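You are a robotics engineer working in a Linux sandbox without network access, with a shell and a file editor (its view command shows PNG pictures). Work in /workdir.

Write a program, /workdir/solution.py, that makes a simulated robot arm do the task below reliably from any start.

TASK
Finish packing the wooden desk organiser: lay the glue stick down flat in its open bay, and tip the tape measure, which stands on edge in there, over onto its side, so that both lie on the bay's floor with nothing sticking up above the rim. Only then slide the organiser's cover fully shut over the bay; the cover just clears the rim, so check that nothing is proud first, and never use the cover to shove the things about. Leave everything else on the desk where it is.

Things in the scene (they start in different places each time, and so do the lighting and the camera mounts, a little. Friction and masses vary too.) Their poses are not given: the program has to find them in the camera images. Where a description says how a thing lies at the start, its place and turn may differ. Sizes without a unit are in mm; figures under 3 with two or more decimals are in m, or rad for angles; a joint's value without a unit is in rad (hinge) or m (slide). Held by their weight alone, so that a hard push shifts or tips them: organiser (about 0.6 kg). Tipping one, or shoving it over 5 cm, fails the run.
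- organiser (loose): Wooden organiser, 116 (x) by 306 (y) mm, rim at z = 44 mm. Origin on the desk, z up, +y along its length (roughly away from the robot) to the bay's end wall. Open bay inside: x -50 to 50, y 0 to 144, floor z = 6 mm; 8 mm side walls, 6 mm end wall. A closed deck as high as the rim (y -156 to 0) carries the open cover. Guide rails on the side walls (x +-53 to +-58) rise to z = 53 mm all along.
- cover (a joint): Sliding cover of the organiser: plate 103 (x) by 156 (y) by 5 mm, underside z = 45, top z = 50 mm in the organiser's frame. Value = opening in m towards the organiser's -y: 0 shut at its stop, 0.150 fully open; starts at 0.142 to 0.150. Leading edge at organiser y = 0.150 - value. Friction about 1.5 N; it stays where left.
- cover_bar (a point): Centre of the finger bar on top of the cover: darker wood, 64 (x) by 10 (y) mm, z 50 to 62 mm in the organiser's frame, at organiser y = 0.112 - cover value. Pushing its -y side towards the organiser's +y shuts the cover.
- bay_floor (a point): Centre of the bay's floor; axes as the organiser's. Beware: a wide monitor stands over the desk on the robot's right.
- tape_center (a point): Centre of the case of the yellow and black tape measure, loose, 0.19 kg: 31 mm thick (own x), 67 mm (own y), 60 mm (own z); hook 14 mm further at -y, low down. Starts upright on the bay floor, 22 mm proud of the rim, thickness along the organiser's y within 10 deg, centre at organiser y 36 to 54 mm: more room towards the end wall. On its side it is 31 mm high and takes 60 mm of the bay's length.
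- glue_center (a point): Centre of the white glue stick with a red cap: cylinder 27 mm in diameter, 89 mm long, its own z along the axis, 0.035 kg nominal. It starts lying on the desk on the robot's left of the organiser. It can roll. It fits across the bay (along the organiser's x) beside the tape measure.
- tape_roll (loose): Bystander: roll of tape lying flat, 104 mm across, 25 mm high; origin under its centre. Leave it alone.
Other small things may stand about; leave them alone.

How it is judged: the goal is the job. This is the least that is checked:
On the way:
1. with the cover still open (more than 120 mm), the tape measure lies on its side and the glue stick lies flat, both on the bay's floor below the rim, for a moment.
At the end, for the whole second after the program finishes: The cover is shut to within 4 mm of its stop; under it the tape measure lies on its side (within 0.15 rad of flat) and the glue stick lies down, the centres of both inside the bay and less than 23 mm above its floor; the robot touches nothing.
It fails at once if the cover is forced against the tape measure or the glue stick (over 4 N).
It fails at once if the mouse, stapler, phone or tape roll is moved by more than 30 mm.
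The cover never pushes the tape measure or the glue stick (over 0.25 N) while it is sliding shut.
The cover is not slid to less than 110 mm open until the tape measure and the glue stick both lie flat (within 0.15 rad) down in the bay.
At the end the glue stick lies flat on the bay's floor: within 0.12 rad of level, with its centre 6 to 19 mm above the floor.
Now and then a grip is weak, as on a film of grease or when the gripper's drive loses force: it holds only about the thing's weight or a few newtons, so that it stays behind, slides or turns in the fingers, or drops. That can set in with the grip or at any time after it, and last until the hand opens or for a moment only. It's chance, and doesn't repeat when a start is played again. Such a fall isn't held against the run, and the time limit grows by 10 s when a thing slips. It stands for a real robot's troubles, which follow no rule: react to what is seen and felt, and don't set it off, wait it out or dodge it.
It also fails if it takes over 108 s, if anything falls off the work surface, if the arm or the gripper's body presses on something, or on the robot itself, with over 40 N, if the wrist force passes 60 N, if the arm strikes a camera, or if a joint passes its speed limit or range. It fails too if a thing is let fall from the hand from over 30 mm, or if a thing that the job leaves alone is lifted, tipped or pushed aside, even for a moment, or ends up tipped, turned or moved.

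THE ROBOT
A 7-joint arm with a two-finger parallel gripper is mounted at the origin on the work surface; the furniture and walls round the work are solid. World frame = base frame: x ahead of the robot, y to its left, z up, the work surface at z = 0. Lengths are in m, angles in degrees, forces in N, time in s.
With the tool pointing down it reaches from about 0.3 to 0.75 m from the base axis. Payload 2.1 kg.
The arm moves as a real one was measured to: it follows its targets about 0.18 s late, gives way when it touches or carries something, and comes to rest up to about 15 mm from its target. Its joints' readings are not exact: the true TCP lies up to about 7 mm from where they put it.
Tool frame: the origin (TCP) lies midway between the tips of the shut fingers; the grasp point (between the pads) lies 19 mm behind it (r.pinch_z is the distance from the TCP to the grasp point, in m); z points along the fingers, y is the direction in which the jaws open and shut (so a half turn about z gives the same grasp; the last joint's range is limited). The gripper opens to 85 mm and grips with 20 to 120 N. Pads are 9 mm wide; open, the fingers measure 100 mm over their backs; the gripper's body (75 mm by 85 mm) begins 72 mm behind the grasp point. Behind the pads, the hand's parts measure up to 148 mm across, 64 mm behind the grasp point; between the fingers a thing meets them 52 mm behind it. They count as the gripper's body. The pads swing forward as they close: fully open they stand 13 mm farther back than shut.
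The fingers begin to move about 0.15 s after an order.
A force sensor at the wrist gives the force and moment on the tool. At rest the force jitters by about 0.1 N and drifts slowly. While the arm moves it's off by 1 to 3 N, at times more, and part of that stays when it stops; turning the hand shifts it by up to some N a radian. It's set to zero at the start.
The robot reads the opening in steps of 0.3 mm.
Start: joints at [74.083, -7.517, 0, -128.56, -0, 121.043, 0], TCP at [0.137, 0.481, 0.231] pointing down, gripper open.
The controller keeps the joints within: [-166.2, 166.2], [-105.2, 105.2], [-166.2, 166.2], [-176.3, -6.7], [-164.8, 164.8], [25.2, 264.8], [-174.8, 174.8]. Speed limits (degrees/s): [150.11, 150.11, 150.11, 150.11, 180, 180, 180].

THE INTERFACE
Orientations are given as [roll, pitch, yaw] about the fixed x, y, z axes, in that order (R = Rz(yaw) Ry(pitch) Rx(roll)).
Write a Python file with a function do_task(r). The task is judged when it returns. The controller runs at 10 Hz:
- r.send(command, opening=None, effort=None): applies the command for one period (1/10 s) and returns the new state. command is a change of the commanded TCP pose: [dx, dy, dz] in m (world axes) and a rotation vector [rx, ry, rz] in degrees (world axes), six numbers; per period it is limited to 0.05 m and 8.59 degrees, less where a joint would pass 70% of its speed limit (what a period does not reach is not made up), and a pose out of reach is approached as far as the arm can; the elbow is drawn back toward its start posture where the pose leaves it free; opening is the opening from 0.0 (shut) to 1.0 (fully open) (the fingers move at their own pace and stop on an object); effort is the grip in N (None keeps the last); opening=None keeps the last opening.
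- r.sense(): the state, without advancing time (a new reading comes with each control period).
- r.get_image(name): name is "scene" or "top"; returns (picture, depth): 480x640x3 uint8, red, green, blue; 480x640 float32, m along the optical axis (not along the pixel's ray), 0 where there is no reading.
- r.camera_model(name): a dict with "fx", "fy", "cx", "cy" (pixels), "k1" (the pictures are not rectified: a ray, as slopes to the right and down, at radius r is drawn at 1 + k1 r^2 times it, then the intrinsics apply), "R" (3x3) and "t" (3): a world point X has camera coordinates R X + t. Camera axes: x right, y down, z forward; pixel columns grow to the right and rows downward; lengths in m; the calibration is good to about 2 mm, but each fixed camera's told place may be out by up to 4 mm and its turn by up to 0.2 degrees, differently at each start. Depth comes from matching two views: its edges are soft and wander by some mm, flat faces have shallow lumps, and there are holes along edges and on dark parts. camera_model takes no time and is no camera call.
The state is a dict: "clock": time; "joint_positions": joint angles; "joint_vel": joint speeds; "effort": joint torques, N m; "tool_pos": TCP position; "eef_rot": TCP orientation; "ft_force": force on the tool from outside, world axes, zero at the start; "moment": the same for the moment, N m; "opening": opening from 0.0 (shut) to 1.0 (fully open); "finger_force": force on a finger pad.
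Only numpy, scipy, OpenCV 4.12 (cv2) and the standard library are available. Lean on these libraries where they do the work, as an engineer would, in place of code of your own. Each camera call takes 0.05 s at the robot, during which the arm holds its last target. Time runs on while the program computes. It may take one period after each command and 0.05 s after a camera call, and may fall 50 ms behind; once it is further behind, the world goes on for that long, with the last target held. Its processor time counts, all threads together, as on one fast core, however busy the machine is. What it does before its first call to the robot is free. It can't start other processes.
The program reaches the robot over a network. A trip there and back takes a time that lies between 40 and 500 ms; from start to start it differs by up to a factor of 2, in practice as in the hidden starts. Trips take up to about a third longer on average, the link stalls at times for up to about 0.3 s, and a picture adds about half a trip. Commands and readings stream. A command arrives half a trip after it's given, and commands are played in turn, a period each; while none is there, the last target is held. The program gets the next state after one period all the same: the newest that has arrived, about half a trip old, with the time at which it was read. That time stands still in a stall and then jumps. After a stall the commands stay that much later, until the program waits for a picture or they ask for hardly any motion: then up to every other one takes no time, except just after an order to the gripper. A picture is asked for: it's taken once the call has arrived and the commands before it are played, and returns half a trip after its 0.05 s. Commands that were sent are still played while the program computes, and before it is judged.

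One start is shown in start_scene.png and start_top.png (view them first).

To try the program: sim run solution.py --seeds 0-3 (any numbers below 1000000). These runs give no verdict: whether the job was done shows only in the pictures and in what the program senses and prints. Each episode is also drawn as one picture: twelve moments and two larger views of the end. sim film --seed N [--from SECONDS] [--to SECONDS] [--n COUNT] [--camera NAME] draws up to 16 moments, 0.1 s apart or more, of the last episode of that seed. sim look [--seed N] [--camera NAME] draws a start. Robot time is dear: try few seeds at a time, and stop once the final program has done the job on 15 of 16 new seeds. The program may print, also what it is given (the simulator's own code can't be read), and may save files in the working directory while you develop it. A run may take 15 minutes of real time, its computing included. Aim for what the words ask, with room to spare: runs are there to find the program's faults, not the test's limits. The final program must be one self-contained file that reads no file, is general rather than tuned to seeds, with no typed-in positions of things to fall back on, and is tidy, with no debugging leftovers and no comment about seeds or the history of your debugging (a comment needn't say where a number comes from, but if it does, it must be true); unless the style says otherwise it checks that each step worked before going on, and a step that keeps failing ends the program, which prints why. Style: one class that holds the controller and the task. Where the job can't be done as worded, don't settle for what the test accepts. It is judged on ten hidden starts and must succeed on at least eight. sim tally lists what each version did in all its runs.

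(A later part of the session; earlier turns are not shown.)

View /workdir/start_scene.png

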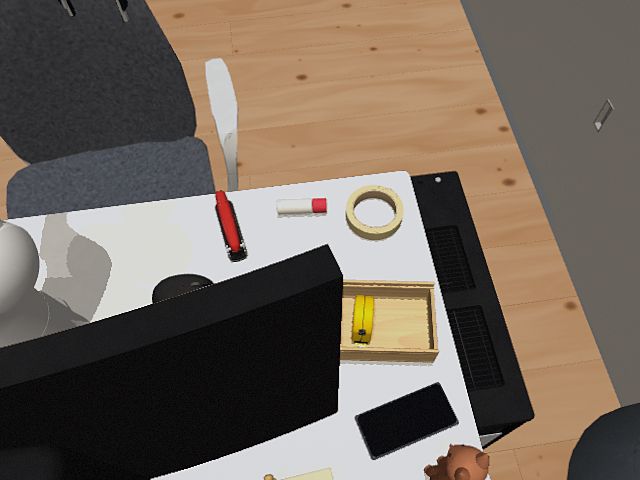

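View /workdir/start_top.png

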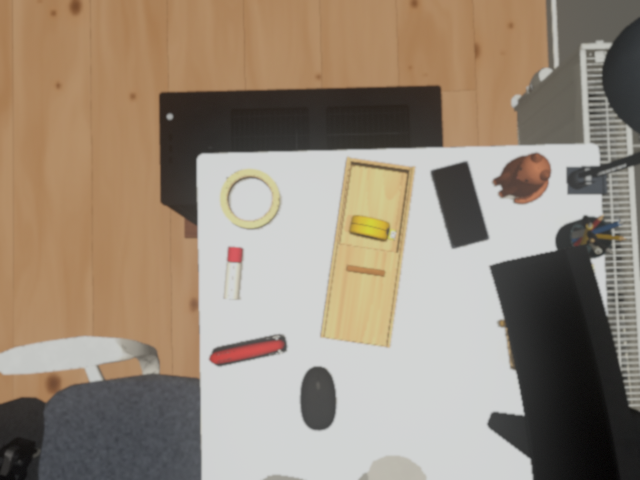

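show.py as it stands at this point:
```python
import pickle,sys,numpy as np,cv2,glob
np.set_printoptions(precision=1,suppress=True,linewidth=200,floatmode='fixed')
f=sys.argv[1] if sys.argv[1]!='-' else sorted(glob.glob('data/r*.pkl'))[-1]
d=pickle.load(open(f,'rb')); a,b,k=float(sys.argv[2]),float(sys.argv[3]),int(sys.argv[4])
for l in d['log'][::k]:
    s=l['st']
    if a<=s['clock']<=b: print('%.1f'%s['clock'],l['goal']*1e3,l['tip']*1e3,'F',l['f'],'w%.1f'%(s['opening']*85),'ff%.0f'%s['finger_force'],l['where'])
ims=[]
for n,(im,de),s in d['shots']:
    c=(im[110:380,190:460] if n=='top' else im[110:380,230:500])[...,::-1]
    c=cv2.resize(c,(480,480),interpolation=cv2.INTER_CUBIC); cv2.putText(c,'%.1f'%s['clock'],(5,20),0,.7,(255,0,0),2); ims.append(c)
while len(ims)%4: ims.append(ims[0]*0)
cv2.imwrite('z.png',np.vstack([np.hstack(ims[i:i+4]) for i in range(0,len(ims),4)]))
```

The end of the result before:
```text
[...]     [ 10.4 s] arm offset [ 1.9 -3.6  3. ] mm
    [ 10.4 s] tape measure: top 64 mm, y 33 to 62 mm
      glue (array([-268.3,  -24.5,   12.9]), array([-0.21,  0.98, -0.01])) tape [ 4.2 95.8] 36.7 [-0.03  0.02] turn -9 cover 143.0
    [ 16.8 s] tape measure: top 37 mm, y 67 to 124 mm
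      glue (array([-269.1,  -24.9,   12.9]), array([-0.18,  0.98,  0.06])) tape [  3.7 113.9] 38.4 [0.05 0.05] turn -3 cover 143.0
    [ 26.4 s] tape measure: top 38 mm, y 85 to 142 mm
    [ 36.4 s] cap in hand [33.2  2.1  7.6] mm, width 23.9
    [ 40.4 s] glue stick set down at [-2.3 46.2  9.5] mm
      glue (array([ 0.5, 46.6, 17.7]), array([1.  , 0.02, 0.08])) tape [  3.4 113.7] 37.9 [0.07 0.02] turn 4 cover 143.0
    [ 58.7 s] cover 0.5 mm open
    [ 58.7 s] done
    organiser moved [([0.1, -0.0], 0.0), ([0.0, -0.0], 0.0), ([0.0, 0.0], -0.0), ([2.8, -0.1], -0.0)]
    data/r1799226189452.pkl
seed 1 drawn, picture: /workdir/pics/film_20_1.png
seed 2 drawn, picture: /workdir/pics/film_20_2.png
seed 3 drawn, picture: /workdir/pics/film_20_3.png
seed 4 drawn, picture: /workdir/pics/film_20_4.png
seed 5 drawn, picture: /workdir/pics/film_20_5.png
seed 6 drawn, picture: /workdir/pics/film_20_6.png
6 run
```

```bash
cd /workdir; python3 show.py data/r1799226183125.pkl 28 41 2; python3 show.py data/r1799226102551.pkl 28.5 32 2;python3 show.py data/r1799226102551.pkl 38.5 41.5 1;  python3 show.py data/r1799226102551.pkl 47.5 56 2
```

View /workdir/z.png

```text
28.0 [-123.1  -27.6   47.7] [-121.4  -29.0   89.5] F [0.5 0.6 1.1] w48.1 ff0 lay_glue/grasp_glue/move
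28.2 [-123.1  -27.6   43.5] [-121.8  -26.8   75.0] F [0.2 0.2 0.6] w48.1 ff0 lay_glue/grasp_glue/settle
28.4 [-123.1  -27.6   43.5] [-121.0  -27.3   44.0] F [ 0.3  1.2 -0.6] w48.1 ff0 lay_glue/grasp_glue/settle
28.6 [-123.1  -27.6   43.5] [-120.9  -28.0   35.7] F [ 0.2  0.3 -0.4] w48.1 ff0 lay_glue/grasp_glue/settle
28.8 [-123.1  -27.6   43.5] [-121.1  -27.7   35.8] F [0.4 0.0 0.2] w48.1 ff0 lay_glue/grasp_glue/settle
29.0 [-123.1  -27.6   43.5] [-122.1  -27.3   36.7] F [ 0.3  0.2 -0.5] w48.1 ff0 lay_glue/grasp_glue/settle
29.2 [-123.1  -27.6   43.5] [-124.0  -25.5   40.6] F [0.2 0.7 0.2] w48.1 ff0 lay_glue/grasp_glue/settle
29.4 [-123.1  -27.6   43.5] [-124.9  -24.7   42.4] F [ 0.5  0.4 -0.1] w48.1 ff0 lay_glue/grasp_glue/settle
29.6 [-123.1  -27.6   43.5] [-124.6  -26.0   43.3] F [0.5 0.4 0.1] w48.1 ff0 lay_glue/grasp_glue/settle
29.8 [-123.1  -27.6   43.5] [-124.3  -26.6   44.1] F [ 0.3 -0.1 -0.0] w48.1 ff0 grasp_glue/lower/creep
30.0 [-123.1  -27.6   36.0] [-124.1  -27.0   44.4] F [0.4 0.5 0.1] w48.1 ff0 grasp_glue/lower/creep
30.2 [-123.1  -27.6   28.6] [-123.7  -27.8   42.2] F [0.1 0.3 0.3] w48.1 ff0 grasp_glue/lower/creep
30.4 [-123.1  -27.6   21.1] [-123.2  -28.7   34.5] F [0.3 0.0 0.1] w48.1 ff0 grasp_glue/lower/creep
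30.5 [-123.1  -27.6   13.7] [-123.1  -29.0   28.8] F [0.0 0.6 0.1] w48.1 ff0 grasp_glue/lower/creep
30.8 [-123.1  -27.6    6.2] [-122.9  -29.1   18.5] F [0.1 0.6 0.5] w48.1 ff0 grasp_glue/lower/creep
31.0 [-123.1  -27.6    2.5] [-122.8  -29.2   12.7] F [0.5 0.3 0.1] w48.1 ff0 grasp_glue/lower/creep
31.2 [-123.1  -27.6    2.5] [-122.9  -29.6    5.5] F [ 0.6  0.2 -0.2] w48.1 ff0 grasp_glue/lower/creep
31.4 [-123.1  -27.6    2.5] [-122.8  -29.9    3.5] F [ 0.2  0.3 -0.2] w48.1 ff0 lay_glue/grasp_glue/wait
31.6 [-123.1  -27.6    2.5] [-123.4  -28.2    4.4] F [ 0.6  0.2 -0.1] w47.5 ff0 lay_glue/grasp_glue/wait
31.8 [-123.1  -27.6    2.5] [-123.9  -26.8    5.0] F [ 0.3  0.4 -0.2] w23.6 ff29 lay_glue/grasp_glue/wait
32.0 [-123.1  -27.6    2.5] [-123.7  -26.1    5.0] F [0.3 0.2 0.9] w23.6 ff29 lay_glue/grasp_glue/wait
32.2 [-123.1  -27.6    2.5] [-123.6  -26.0    4.9] F [ 0.2 -0.1  1.2] w23.6 ff29 lay_glue/place_glue/move
32.4 [-123.1  -27.6   17.4] [-123.5  -26.0    4.9] F [0.4 0.4 0.8] w23.6 ff29 lay_glue/place_glue/move
32.6 [-123.1  -27.6   48.1] [-122.6  -27.4    6.1] F [ 0.3  0.7 -1.0] w25.5 ff3 lay_glue/place_glue/move
32.8 [-123.1  -27.6   73.5] [-122.2  -28.4   22.1] F [ 0.3  1.3 -1.7] w23.2 ff34 lay_glue/place_glue/move
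33.0 [-121.0  -26.4   77.6] [-122.6  -28.5   58.5] F [ 0.1  0.4 -0.1] w23.2 ff34 lay_glue/place_glue/move
33.2 [-106.5  -18.0   77.6] [-122.3  -28.6   78.0] F [0.3 0.2 0.7] w23.2 ff34 lay_glue/place_glue/move
33.4 [-82.5  -4.1  77.6] [-115.7  -24.3   78.4] F [ 0.4 -0.7  0.0] w23.2 ff34 lay_glue/place_glue/move
33.6 [-54.5  12.1  77.6] [-97.0 -13.3  77.1] F [-0.3  1.0 -0.2] w23.2 ff34 lay_glue/place_glue/move
33.8 [-27.8  27.5  77.6] [-70.1   1.5  77.4] F [ 1.8  0.8 -0.3] w23.2 ff34 lay_glue/place_glue/move
33.9 [-7.8 39.1 77.6] [-47.8  13.5  77.8] F [1.2 0.3 0.0] w23.2 ff34 lay_glue/place_glue/move
34.2 [-0.0 43.6 77.6] [-18.6  29.4  77.8] F [ 0.0 -0.1 -0.2] w23.2 ff34 lay_glue/place_glue/settle
34.4 [-0.0 43.6 77.6] [-0.2 40.5 77.0] F [ 1.0 -0.1 -0.9] w23.2 ff34 lay_glue/place_glue/settle
34.6 [-0.0 43.6 77.6] [ 2.5 42.9 76.4] F [ 0.5  0.4 -0.4] w23.2 ff34 lay_glue/place_glue/settle
34.8 [-0.0 43.6 77.6] [ 2.8 43.2 76.3] F [ 0.5  0.3 -0.5] w23.2 ff34 lay_glue/place_glue/settle
35.0 [-0.0 43.6 77.6] [ 2.8 43.5 76.5] F [ 0.4  0.2 -0.5] w23.2 ff34 lay_glue/place_glue/settle
35.5 [-0.0 43.6 77.6] [ 0.3 43.3 76.3] F [ 0.2  0.3 -0.3] w23.2 ff34 lay_glue/place_glue/wait
35.7 [ 1.0 43.6 77.6] [ 0.2 43.3 76.3] F [ 0.5  0.1 -0.4] w23.2 ff34 lay_glue/place_glue/move
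36.0 [ 3.8 43.6 77.6] [ 0.6 43.3 76.2] F [ 0.3  0.3 -0.2] w23.2 ff34 lay_glue/place_glue/move
36.2 [ 3.8 43.6 69.3] [ 3.1 43.7 76.5] F [ 0.3  0.4 -0.7] w23.2 ff34 lay_glue/place_glue/move
36.4 [ 3.8 43.6 61.0] [ 4.1 44.5 73.8] F [0.9 0.4 0.1] w23.2 ff34 lay_glue/place_glue/settle
36.6 [ 3.8 43.6 61.0] [ 3.4 43.8 64.1] F [ 0.6  0.1 -0.3] w23.2 ff34 lay_glue/place_glue/settle
36.8 [ 3.8 43.6 61.0] [ 3.2 43.5 61.0] F [ 0.6  0.3 -0.1] w23.2 ff34 lay_glue/place_glue/settle
37.0 [ 3.8 43.6 58.5] [ 3.1 43.5 61.0] F [ 0.5  0.2 -0.3] w23.2 ff34 lay_glue/place_glue/creep
37.2 [ 3.8 43.6 53.6] [ 3.0 43.8 60.7] F [ 0.6  0.2 -0.1] w23.2 ff34 lay_glue/place_glue/creep
37.2 [ 3.8 43.6 48.6] [ 3.0 43.9 60.5] F [ 0.6  0.2 -0.0] w23.2 ff34 lay_glue/place_glue/creep
37.6 [ 3.8 43.6 43.7] [ 3.0 43.6 52.2] F [ 0.8  0.5 -0.4] w23.2 ff34 lay_glue/place_glue/creep
37.8 [ 3.8 43.6 38.7] [ 3.0 43.8 49.8] F [ 0.5 -0.0 -0.2] w23.2 ff34 lay_glue/place_glue/creep
38.0 [ 3.8 43.6 33.7] [ 3.0 43.7 45.1] F [0.1 0.8 0.2] w23.2 ff34 lay_glue/place_glue/creep
38.2 [ 3.8 43.6 28.8] [ 3.0 43.6 40.1] F [ 0.5 -0.0 -0.5] w23.2 ff34 lay_glue/place_glue/creep
38.4 [ 3.8 43.6 23.8] [ 3.1 43.5 35.0] F [ 0.6  0.4 -0.5] w23.2 ff34 lay_glue/place_glue/creep
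38.5 [ 3.8 43.6 18.9] [ 3.1 43.5 31.1] F [ 0.8  0.1 -0.4] w23.2 ff34 lay_glue/place_glue/creep
38.8 [ 3.8 43.6 13.9] [ 3.2 43.4 25.4] F [ 0.8  0.4 -0.3] w23.2 ff34 lay_glue/place_glue/creep
38.9 [ 3.8 43.6  9.0] [ 3.3 43.3 21.1] F [ 0.7  0.1 -0.5] w23.2 ff34 lay_glue/place_glue/creep
39.2 [ 3.8 43.6  4.0] [ 3.4 43.1 15.3] F [ 0.6  0.1 -0.2] w23.2 ff34 lay_glue/place_glue/creep
39.4 [ 3.8 43.6  4.0] [ 3.4 43.9 13.9] F [ 0.6 -0.8  4.0] w23.2 ff34 lay_glue/place_glue/creep
39.6 [ 3.4 43.5 13.9] [ 3.3 44.5 13.9] F [ 0.6 -1.0  5.2] w23.2 ff34 lay_glue/place_glue/wait
39.8 [ 3.4 43.5 13.9] [ 3.3 44.4 14.1] F [ 0.5  0.1 -0.3] w23.2 ff34 lay_glue/place_glue/wait
40.0 [ 3.4 43.5 13.9] [ 3.3 43.5 14.3] F [0.5 0.2 0.2] w35.0 ff0 lay_glue/place_glue/wait
40.2 [ 3.4 43.5 17.6] [ 3.3 43.2 14.5] F [0.6 0.4 0.2] w35.0 ff0 survey/rise/move
40.4 [ 3.4 43.5 41.2] [ 3.3 42.9 14.5] F [0.6 0.1 0.1] w35.0 ff0 survey/rise/move
40.6 [ 3.4 43.5 72.8] [ 3.2 42.3 17.8] F [ 0.6  0.1 -0.2] w35.0 ff0 survey/rise/move
40.8 [ 3.4 43.5 96.3] [ 2.7 41.9 36.4] F [ 0.7  1.0 -0.4] w35.0 ff0 survey/rise/move
41.0 [  1.0  42.2 100.4] [ 1.9 40.8 73.3] F [0.8 1.4 0.3] w35.0 ff0 survey_contents/survey/move
28.5 [-250.6   67.5   43.5] [-252.1   69.2   39.5] F [-0.3 -0.0 -0.1] w48.1 ff0 lay_glue/grasp_glue/settle
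28.7 [-250.6   67.5   43.5] [-252.8   70.7   42.6] F [-0.3  0.2  0.2] w48.1 ff0 lay_glue/grasp_glue/settle
28.9 [-250.6   67.5   43.5] [-252.3   69.5   43.8] F [-0.5  0.1 -0.0] w48.1 ff0 lay_glue/grasp_glue/settle
29.1 [-250.6   67.5   43.5] [-251.7   68.8   44.4] F [-0.6  0.3 -0.1] w48.1 ff0 lay_glue/grasp_glue/settle
29.3 [-250.6   67.5   43.5] [-251.2   68.4   44.5] F [-0.3  0.1 -0.2] w48.1 ff0 grasp_glue/lower/creep
29.5 [-250.6   67.5   36.0] [-250.7   67.8   44.0] F [-0.1  0.1 -0.2] w48.1 ff0 grasp_glue/lower/creep
29.7 [-250.6   67.5   28.6] [-250.1   66.7   40.2] F [-0.1  0.3  0.2] w48.1 ff0 grasp_glue/lower/creep
29.9 [-250.6   67.5   21.1] [-249.8   66.0   32.1] F [-0.3  0.1  0.0] w48.1 ff0 grasp_glue/lower/creep
30.1 [-250.6   67.5   13.7] [-249.8   65.8   23.8] F [-0.0 -0.3  0.1] w48.1 ff0 grasp_glue/lower/creep
30.3 [-250.6   67.5    6.2] [-249.9   65.8   16.5] F [-0.7  0.2 -0.1] w48.1 ff0 grasp_glue/lower/creep
30.5 [-250.6   67.5    2.5] [-250.0   65.6    9.9] F [-0.6  0.2 -0.1] w48.1 ff0 grasp_glue/lower/creep
30.7 [-250.6   67.5    2.5] [-250.0   65.5    3.9] F [-0.4  0.1 -0.2] w48.1 ff0 grasp_glue/lower/creep
30.9 [-250.6   67.5    2.5] [-250.3   66.8    3.6] F [-0.3  0.1 -0.0] w48.1 ff0 lay_glue/grasp_glue/wait
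31.1 [-250.6   67.5    2.5] [-250.6   68.0    4.2] F [-0.3  0.1 -0.3] w36.0 ff0 lay_glue/grasp_glue/wait
31.3 [-250.6   67.5    2.5] [-250.7   68.6    4.5] F [-0.2 -0.3  0.8] w23.6 ff29 lay_glue/grasp_glue/wait
31.5 [-250.6   67.5    2.5] [-250.7   68.6    4.5] F [-0.2 -0.2  0.8] w23.6 ff29 lay_glue/grasp_glue/wait
31.7 [-250.6   67.5    2.5] [-250.7   68.6    4.4] F [-0.2  0.0 -0.0] w23.9 ff26 lay_glue/place_glue/move
31.9 [-250.6   67.5   16.1] [-250.6   68.2    3.8] F [-0.2  0.1 -0.2] w25.5 ff4 lay_glue/place_glue/move
38.5 [-2.3 44.5 53.6] [-3.3 44.6 60.9] F [-0.3  0.4 -0.3] w23.2 ff34 lay_glue/place_glue/creep
38.6 [-2.3 44.5 51.1] [-3.0 44.6 60.5] F [ 0.0  0.4 -0.2] w23.2 ff34 lay_glue/place_glue/creep
38.7 [-2.3 44.5 48.6] [-2.6 44.8 58.7] F [-0.4  0.6 -0.5] w23.2 ff34 lay_glue/place_glue/creep
38.8 [-2.3 44.5 46.1] [-2.3 44.8 56.5] F [-0.4 -0.0 -0.5] w23.2 ff34 lay_glue/place_glue/creep
38.9 [-2.3 44.5 43.7] [-2.1 44.8 53.4] F [-0.0  0.4 -0.7] w23.2 ff34 lay_glue/place_glue/creep
39.0 [-2.3 44.5 41.2] [-2.0 44.7 50.5] F [-0.4  0.2 -0.3] w23.2 ff34 lay_glue/place_glue/creep
39.1 [-2.3 44.5 38.7] [-2.0 44.7 48.9] F [-0.3  0.9 -0.4] w23.2 ff34 lay_glue/place_glue/creep
39.2 [-2.3 44.5 36.2] [-2.0 44.7 45.3] F [-0.4  0.1 -0.4] w23.2 ff34 lay_glue/place_glue/creep
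39.3 [-2.3 44.5 33.7] [-1.9 44.7 43.1] F [-0.4  0.3 -0.5] w23.2 ff34 lay_glue/place_glue/creep
39.4 [-2.3 44.5 31.3] [-2.0 44.7 41.0] F [ 0.0  0.3 -0.1] w23.2 ff34 lay_glue/place_glue/creep
39.5 [-2.3 44.5 28.8] [-2.0 44.7 38.0] F [-0.2  0.5 -0.4] w23.2 ff34 lay_glue/place_glue/creep
39.6 [-2.3 44.5 26.3] [-2.1 44.6 35.9] F [-0.5  1.0 -0.4] w23.2 ff34 lay_glue/place_glue/creep
39.7 [-2.3 44.5 23.8] [-2.1 44.6 33.1] F [-0.4  0.7 -0.6] w23.2 ff34 lay_glue/place_glue/creep
39.8 [-2.3 44.5 21.3] [-2.1 44.5 31.0] F [-0.6  0.4 -0.4] w23.2 ff34 lay_glue/place_glue/creep
39.9 [-2.3 44.5 18.9] [-2.2 44.5 28.1] F [-0.6  0.4 -0.4] w23.2 ff34 lay_glue/place_glue/creep
40.0 [-2.3 44.5 16.4] [-2.3 44.5 25.7] F [-0.6  0.4 -0.3] w23.2 ff34 lay_glue/place_glue/creep
40.1 [-2.3 44.5 13.9] [-2.4 44.4 23.4] F [-0.2  0.3 -0.5] w23.2 ff34 lay_glue/place_glue/creep
40.2 [-2.3 44.5 11.4] [-2.4 44.4 21.8] F [-0.4  0.4 -0.7] w23.2 ff34 lay_glue/place_glue/creep
40.3 [-2.3 44.5  9.0] [-2.5 44.4 18.7] F [-0.1  0.5 -0.2] w23.2 ff34 lay_glue/place_glue/creep
40.4 [-2.3 44.5  6.5] [-2.6 44.3 16.0] F [-0.3  0.4 -0.3] w23.2 ff34 lay_glue/place_glue/creep
40.5 [-2.3 44.5  4.0] [-2.6 44.2 13.3] F [-0.2  0.5  0.1] w23.2 ff34 lay_glue/place_glue/creep
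40.6 [-2.3 44.5  4.0] [-2.5 44.9 13.2] F [-0.3  0.2  2.6] w23.2 ff34 lay_glue/place_glue/creep
40.7 [-2.3 44.5  4.0] [-2.4 45.3 13.2] F [-0.5 -0.3  4.3] w23.2 ff34 lay_glue/place_glue/creep
40.8 [-2.5 44.9 13.2] [-2.4 45.8 13.1] F [-0.6 -0.7  5.6] w23.2 ff34 lay_glue/place_glue/wait
40.9 [-2.5 44.9 13.2] [-2.3 46.0 13.1] F [-0.6 -0.5  5.5] w23.2 ff34 lay_glue/place_glue/wait
41.0 [-2.5 44.9 13.2] [-2.3 46.0 13.1] F [-0.7 -0.7  5.5] w23.2 ff34 lay_glue/place_glue/wait
41.1 [-2.5 44.9 13.2] [-2.4 45.9 13.3] F [-0.3  0.7  0.0] w23.2 ff34 lay_glue/place_glue/wait
41.2 [-2.5 44.9 13.2] [-2.5 45.5 13.2] F [-0.0  0.5 -0.1] w28.2 ff0 lay_glue/place_glue/wait
41.3 [-2.5 44.9 13.2] [-2.7 44.9 13.0] F [-0.3  0.8 -0.0] w35.0 ff0 lay_glue/place_glue/wait
41.4 [-2.5 44.9 13.2] [-2.8 44.6 13.0] F [-0.1  0.5 -0.1] w35.0 ff0 survey/rise/move
47.5 [ -0.0 -55.0  85.0] [  0.7 -52.4  86.4] F [-0.1 -0.1 -0.2] w10.2 ff0 push_cover/approach/settle
47.8 [ -0.0 -55.0  85.0] [  0.1 -52.7  86.1] F [ 0.1  0.5 -0.1] w10.2 ff0 approach/lower/creep
48.0 [ -0.0 -55.0  77.5] [ -0.4 -53.6  85.5] F [-0.4  0.4  0.1] w10.2 ff0 approach/lower/creep
48.1 [ -0.0 -55.0  70.0] [ -0.8 -54.2  82.7] F [-0.6 -0.2 -0.0] w10.2 ff0 approach/lower/creep
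48.4 [ -0.0 -55.0  62.5] [ -1.3 -54.9  74.2] F [-0.4  0.3 -0.2] w10.2 ff0 approach/lower/creep
48.6 [ -0.0 -55.0  55.0] [ -1.2 -55.3  65.8] F [ 0.1  0.1 -0.0] w10.2 ff0 approach/lower/creep
48.6 [ -0.0 -55.0  55.0] [ -1.2 -55.4  64.2] F [-0.5  0.1 -0.1] w10.2 ff0 approach/lower/creep
48.9 [ -0.0 -55.0  55.0] [ -0.4 -55.8  53.9] F [-0.3  0.5 -0.2] w10.2 ff0 shut_cover/push_cover/settle
49.1 [ -0.0 -55.0  55.0] [  0.0 -55.8  53.5] F [-0.5  0.1  0.1] w10.2 ff0 shut_cover/push_cover/creep
49.4 [ -0.0 -47.1  55.0] [  0.5 -55.7  53.6] F [-0.2  0.3  0.1] w10.2 ff0 shut_cover/push_cover/creep
49.5 [ -0.0 -39.3  55.0] [  0.4 -55.3  53.8] F [ 0.1  0.3 -0.5] w10.2 ff0 shut_cover/push_cover/creep
49.8 [ -0.0 -31.4  55.0] [ -0.4 -47.7  56.0] F [-0.4  0.3  0.0] w10.2 ff0 shut_cover/push_cover/creep
50.0 [ -0.0 -23.5  55.0] [ -0.5 -42.0  56.3] F [-0.5 -1.5  1.1] w10.2 ff1 shut_cover/push_cover/creep
50.1 [ -0.0 -15.7  55.0] [ -0.5 -35.7  56.4] F [ 0.2 -1.6  0.0] w10.2 ff1 shut_cover/push_cover/creep
50.3 [-0.0 -7.8 55.0] [ -0.5 -28.3  56.5] F [-0.5 -1.6  0.2] w10.2 ff1 shut_cover/push_cover/creep
50.5 [-0.0  0.1 55.0] [ -0.5 -20.3  56.5] F [-0.1 -1.3  1.0] w10.2 ff1 shut_cover/push_cover/creep
50.8 [-0.0  7.9 55.0] [ -0.5 -11.8  56.5] F [-0.1 -1.5  1.0] w10.2 ff1 shut_cover/push_cover/creep
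50.9 [-0.0 15.8 55.0] [-0.5 -4.0 56.5] F [-0.6 -1.4  1.3] w10.2 ff1 shut_cover/push_cover/creep
51.2 [-0.0 23.6 55.0] [-0.5  4.7 56.5] F [-0.7 -1.2  1.7] w10.2 ff1 shut_cover/push_cover/creep
51.3 [-0.0 31.5 55.0] [-0.5 11.0 56.5] F [-1.1 -1.6  1.7] w10.2 ff1 shut_cover/push_cover/creep
51.6 [ 0.0 39.4 55.0] [-0.5 20.6 56.5] F [-0.8 -1.2  1.8] w10.2 ff1 shut_cover/push_cover/creep
51.8 [-0.0 47.2 55.0] [-0.5 28.5 56.6] F [-0.9 -1.2  2.2] w10.2 ff1 shut_cover/push_cover/creep
52.0 [ 0.0 55.1 55.0] [-0.5 36.5 56.6] F [-1.3 -1.4  2.4] w10.2 ff1 shut_cover/push_cover/creep
52.1 [ 0.0 63.0 55.0] [-0.4 43.1 56.6] F [-1.4 -1.4  2.6] w10.2 ff1 shut_cover/push_cover/creep
52.3 [ 0.0 70.8 55.0] [-0.3 51.6 56.4] F [-1.1 -1.5  2.2] w10.2 ff1 shut_cover/push_cover/creep
52.6 [ 0.0 78.7 55.0] [-0.0 60.0 55.9] F [-1.2 -1.7  2.2] w10.2 ff1 shut_cover/push_cover/creep
52.8 [ 0.0 86.6 55.0] [ 0.2 67.5 55.6] F [-1.0 -1.5  2.2] w10.2 ff1 shut_cover/push_cover/creep
53.0 [ 0.0 90.5 55.0] [ 0.4 75.6 55.3] F [-1.3 -1.6  2.4] w10.2 ff1 shut_cover/push_cover/creep
53.1 [ 0.0 90.5 55.0] [ 0.6 83.0 55.1] F [-1.6 -1.4  2.5] w10.2 ff1 shut_cover/push_cover/creep
53.4 [ 0.0 91.6 55.0] [ 1.1 87.6 54.1] F [-0.5 -1.4  2.4] w10.2 ff1 shut_cover/push_cover/creep
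53.6 [ 0.0 93.9 55.0] [ 1.2 88.0 53.6] F [-0.7 -1.3  2.6] w10.2 ff1 shut_cover/push_cover/creep
53.7 [ 0.0 96.2 55.0] [ 1.3 88.5 53.6] F [-1.2 -1.2  1.9] w10.2 ff1 shut_cover/push_cover/creep
53.9 [ 0.0 98.5 55.0] [ 1.3 90.5 53.7] F [-0.9 -1.3  1.9] w10.2 ff1 shut_cover/push_cover/creep
54.2 [  0.0 100.8  55.0] [ 1.2 94.0 53.7] F [-0.7 -1.5  1.4] w10.2 ff1 shut_cover/push_cover/creep
54.4 [  0.0 103.1  55.0] [ 1.2 96.7 53.8] F [-0.7 -1.3  1.2] w10.2 ff1 shut_cover/push_cover/creep
54.5 [ -0.0 105.4  55.0] [ 1.1 99.4 53.8] F [-0.2 -1.5  1.4] w10.2 ff1 shut_cover/push_cover/creep
54.8 [  0.0 106.5  55.0] [ 1.1 99.7 53.9] F [-0.4 -2.6  1.7] w10.2 ff2 shut_cover/push_cover/creep
55.0 [  0.0 106.5  55.0] [  0.7 101.6  53.9] F [ 0.0 -2.6  1.3] w10.2 ff1 shut_cover/push_cover/creep
55.2 [  0.0 103.2  55.0] [  0.2 102.8  54.0] F [ 0.4 -2.1  0.8] w10.2 ff1 shut_cover/push_cover/move
55.3 [-0.0 93.6 55.0] [  0.2 102.8  54.0] F [ 0.4 -2.2  0.3] w10.2 ff1 survey/rise/move
55.5 [-0.0 93.6 66.7] [  0.1 102.7  53.8] F [ 0.3 -1.0  1.2] w10.2 ff1 survey/rise/move
55.8 [-0.0 93.6 88.3] [-0.6 99.8 53.9] F [-0.5  0.2 -0.7] w10.2 ff0 survey/rise/move
55.9 [ -0.0  93.6 100.0] [ -0.5 100.5  62.9] F [ 0.2  0.4 -0.5] w10.2 ff0 shut_cover/survey/move
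```

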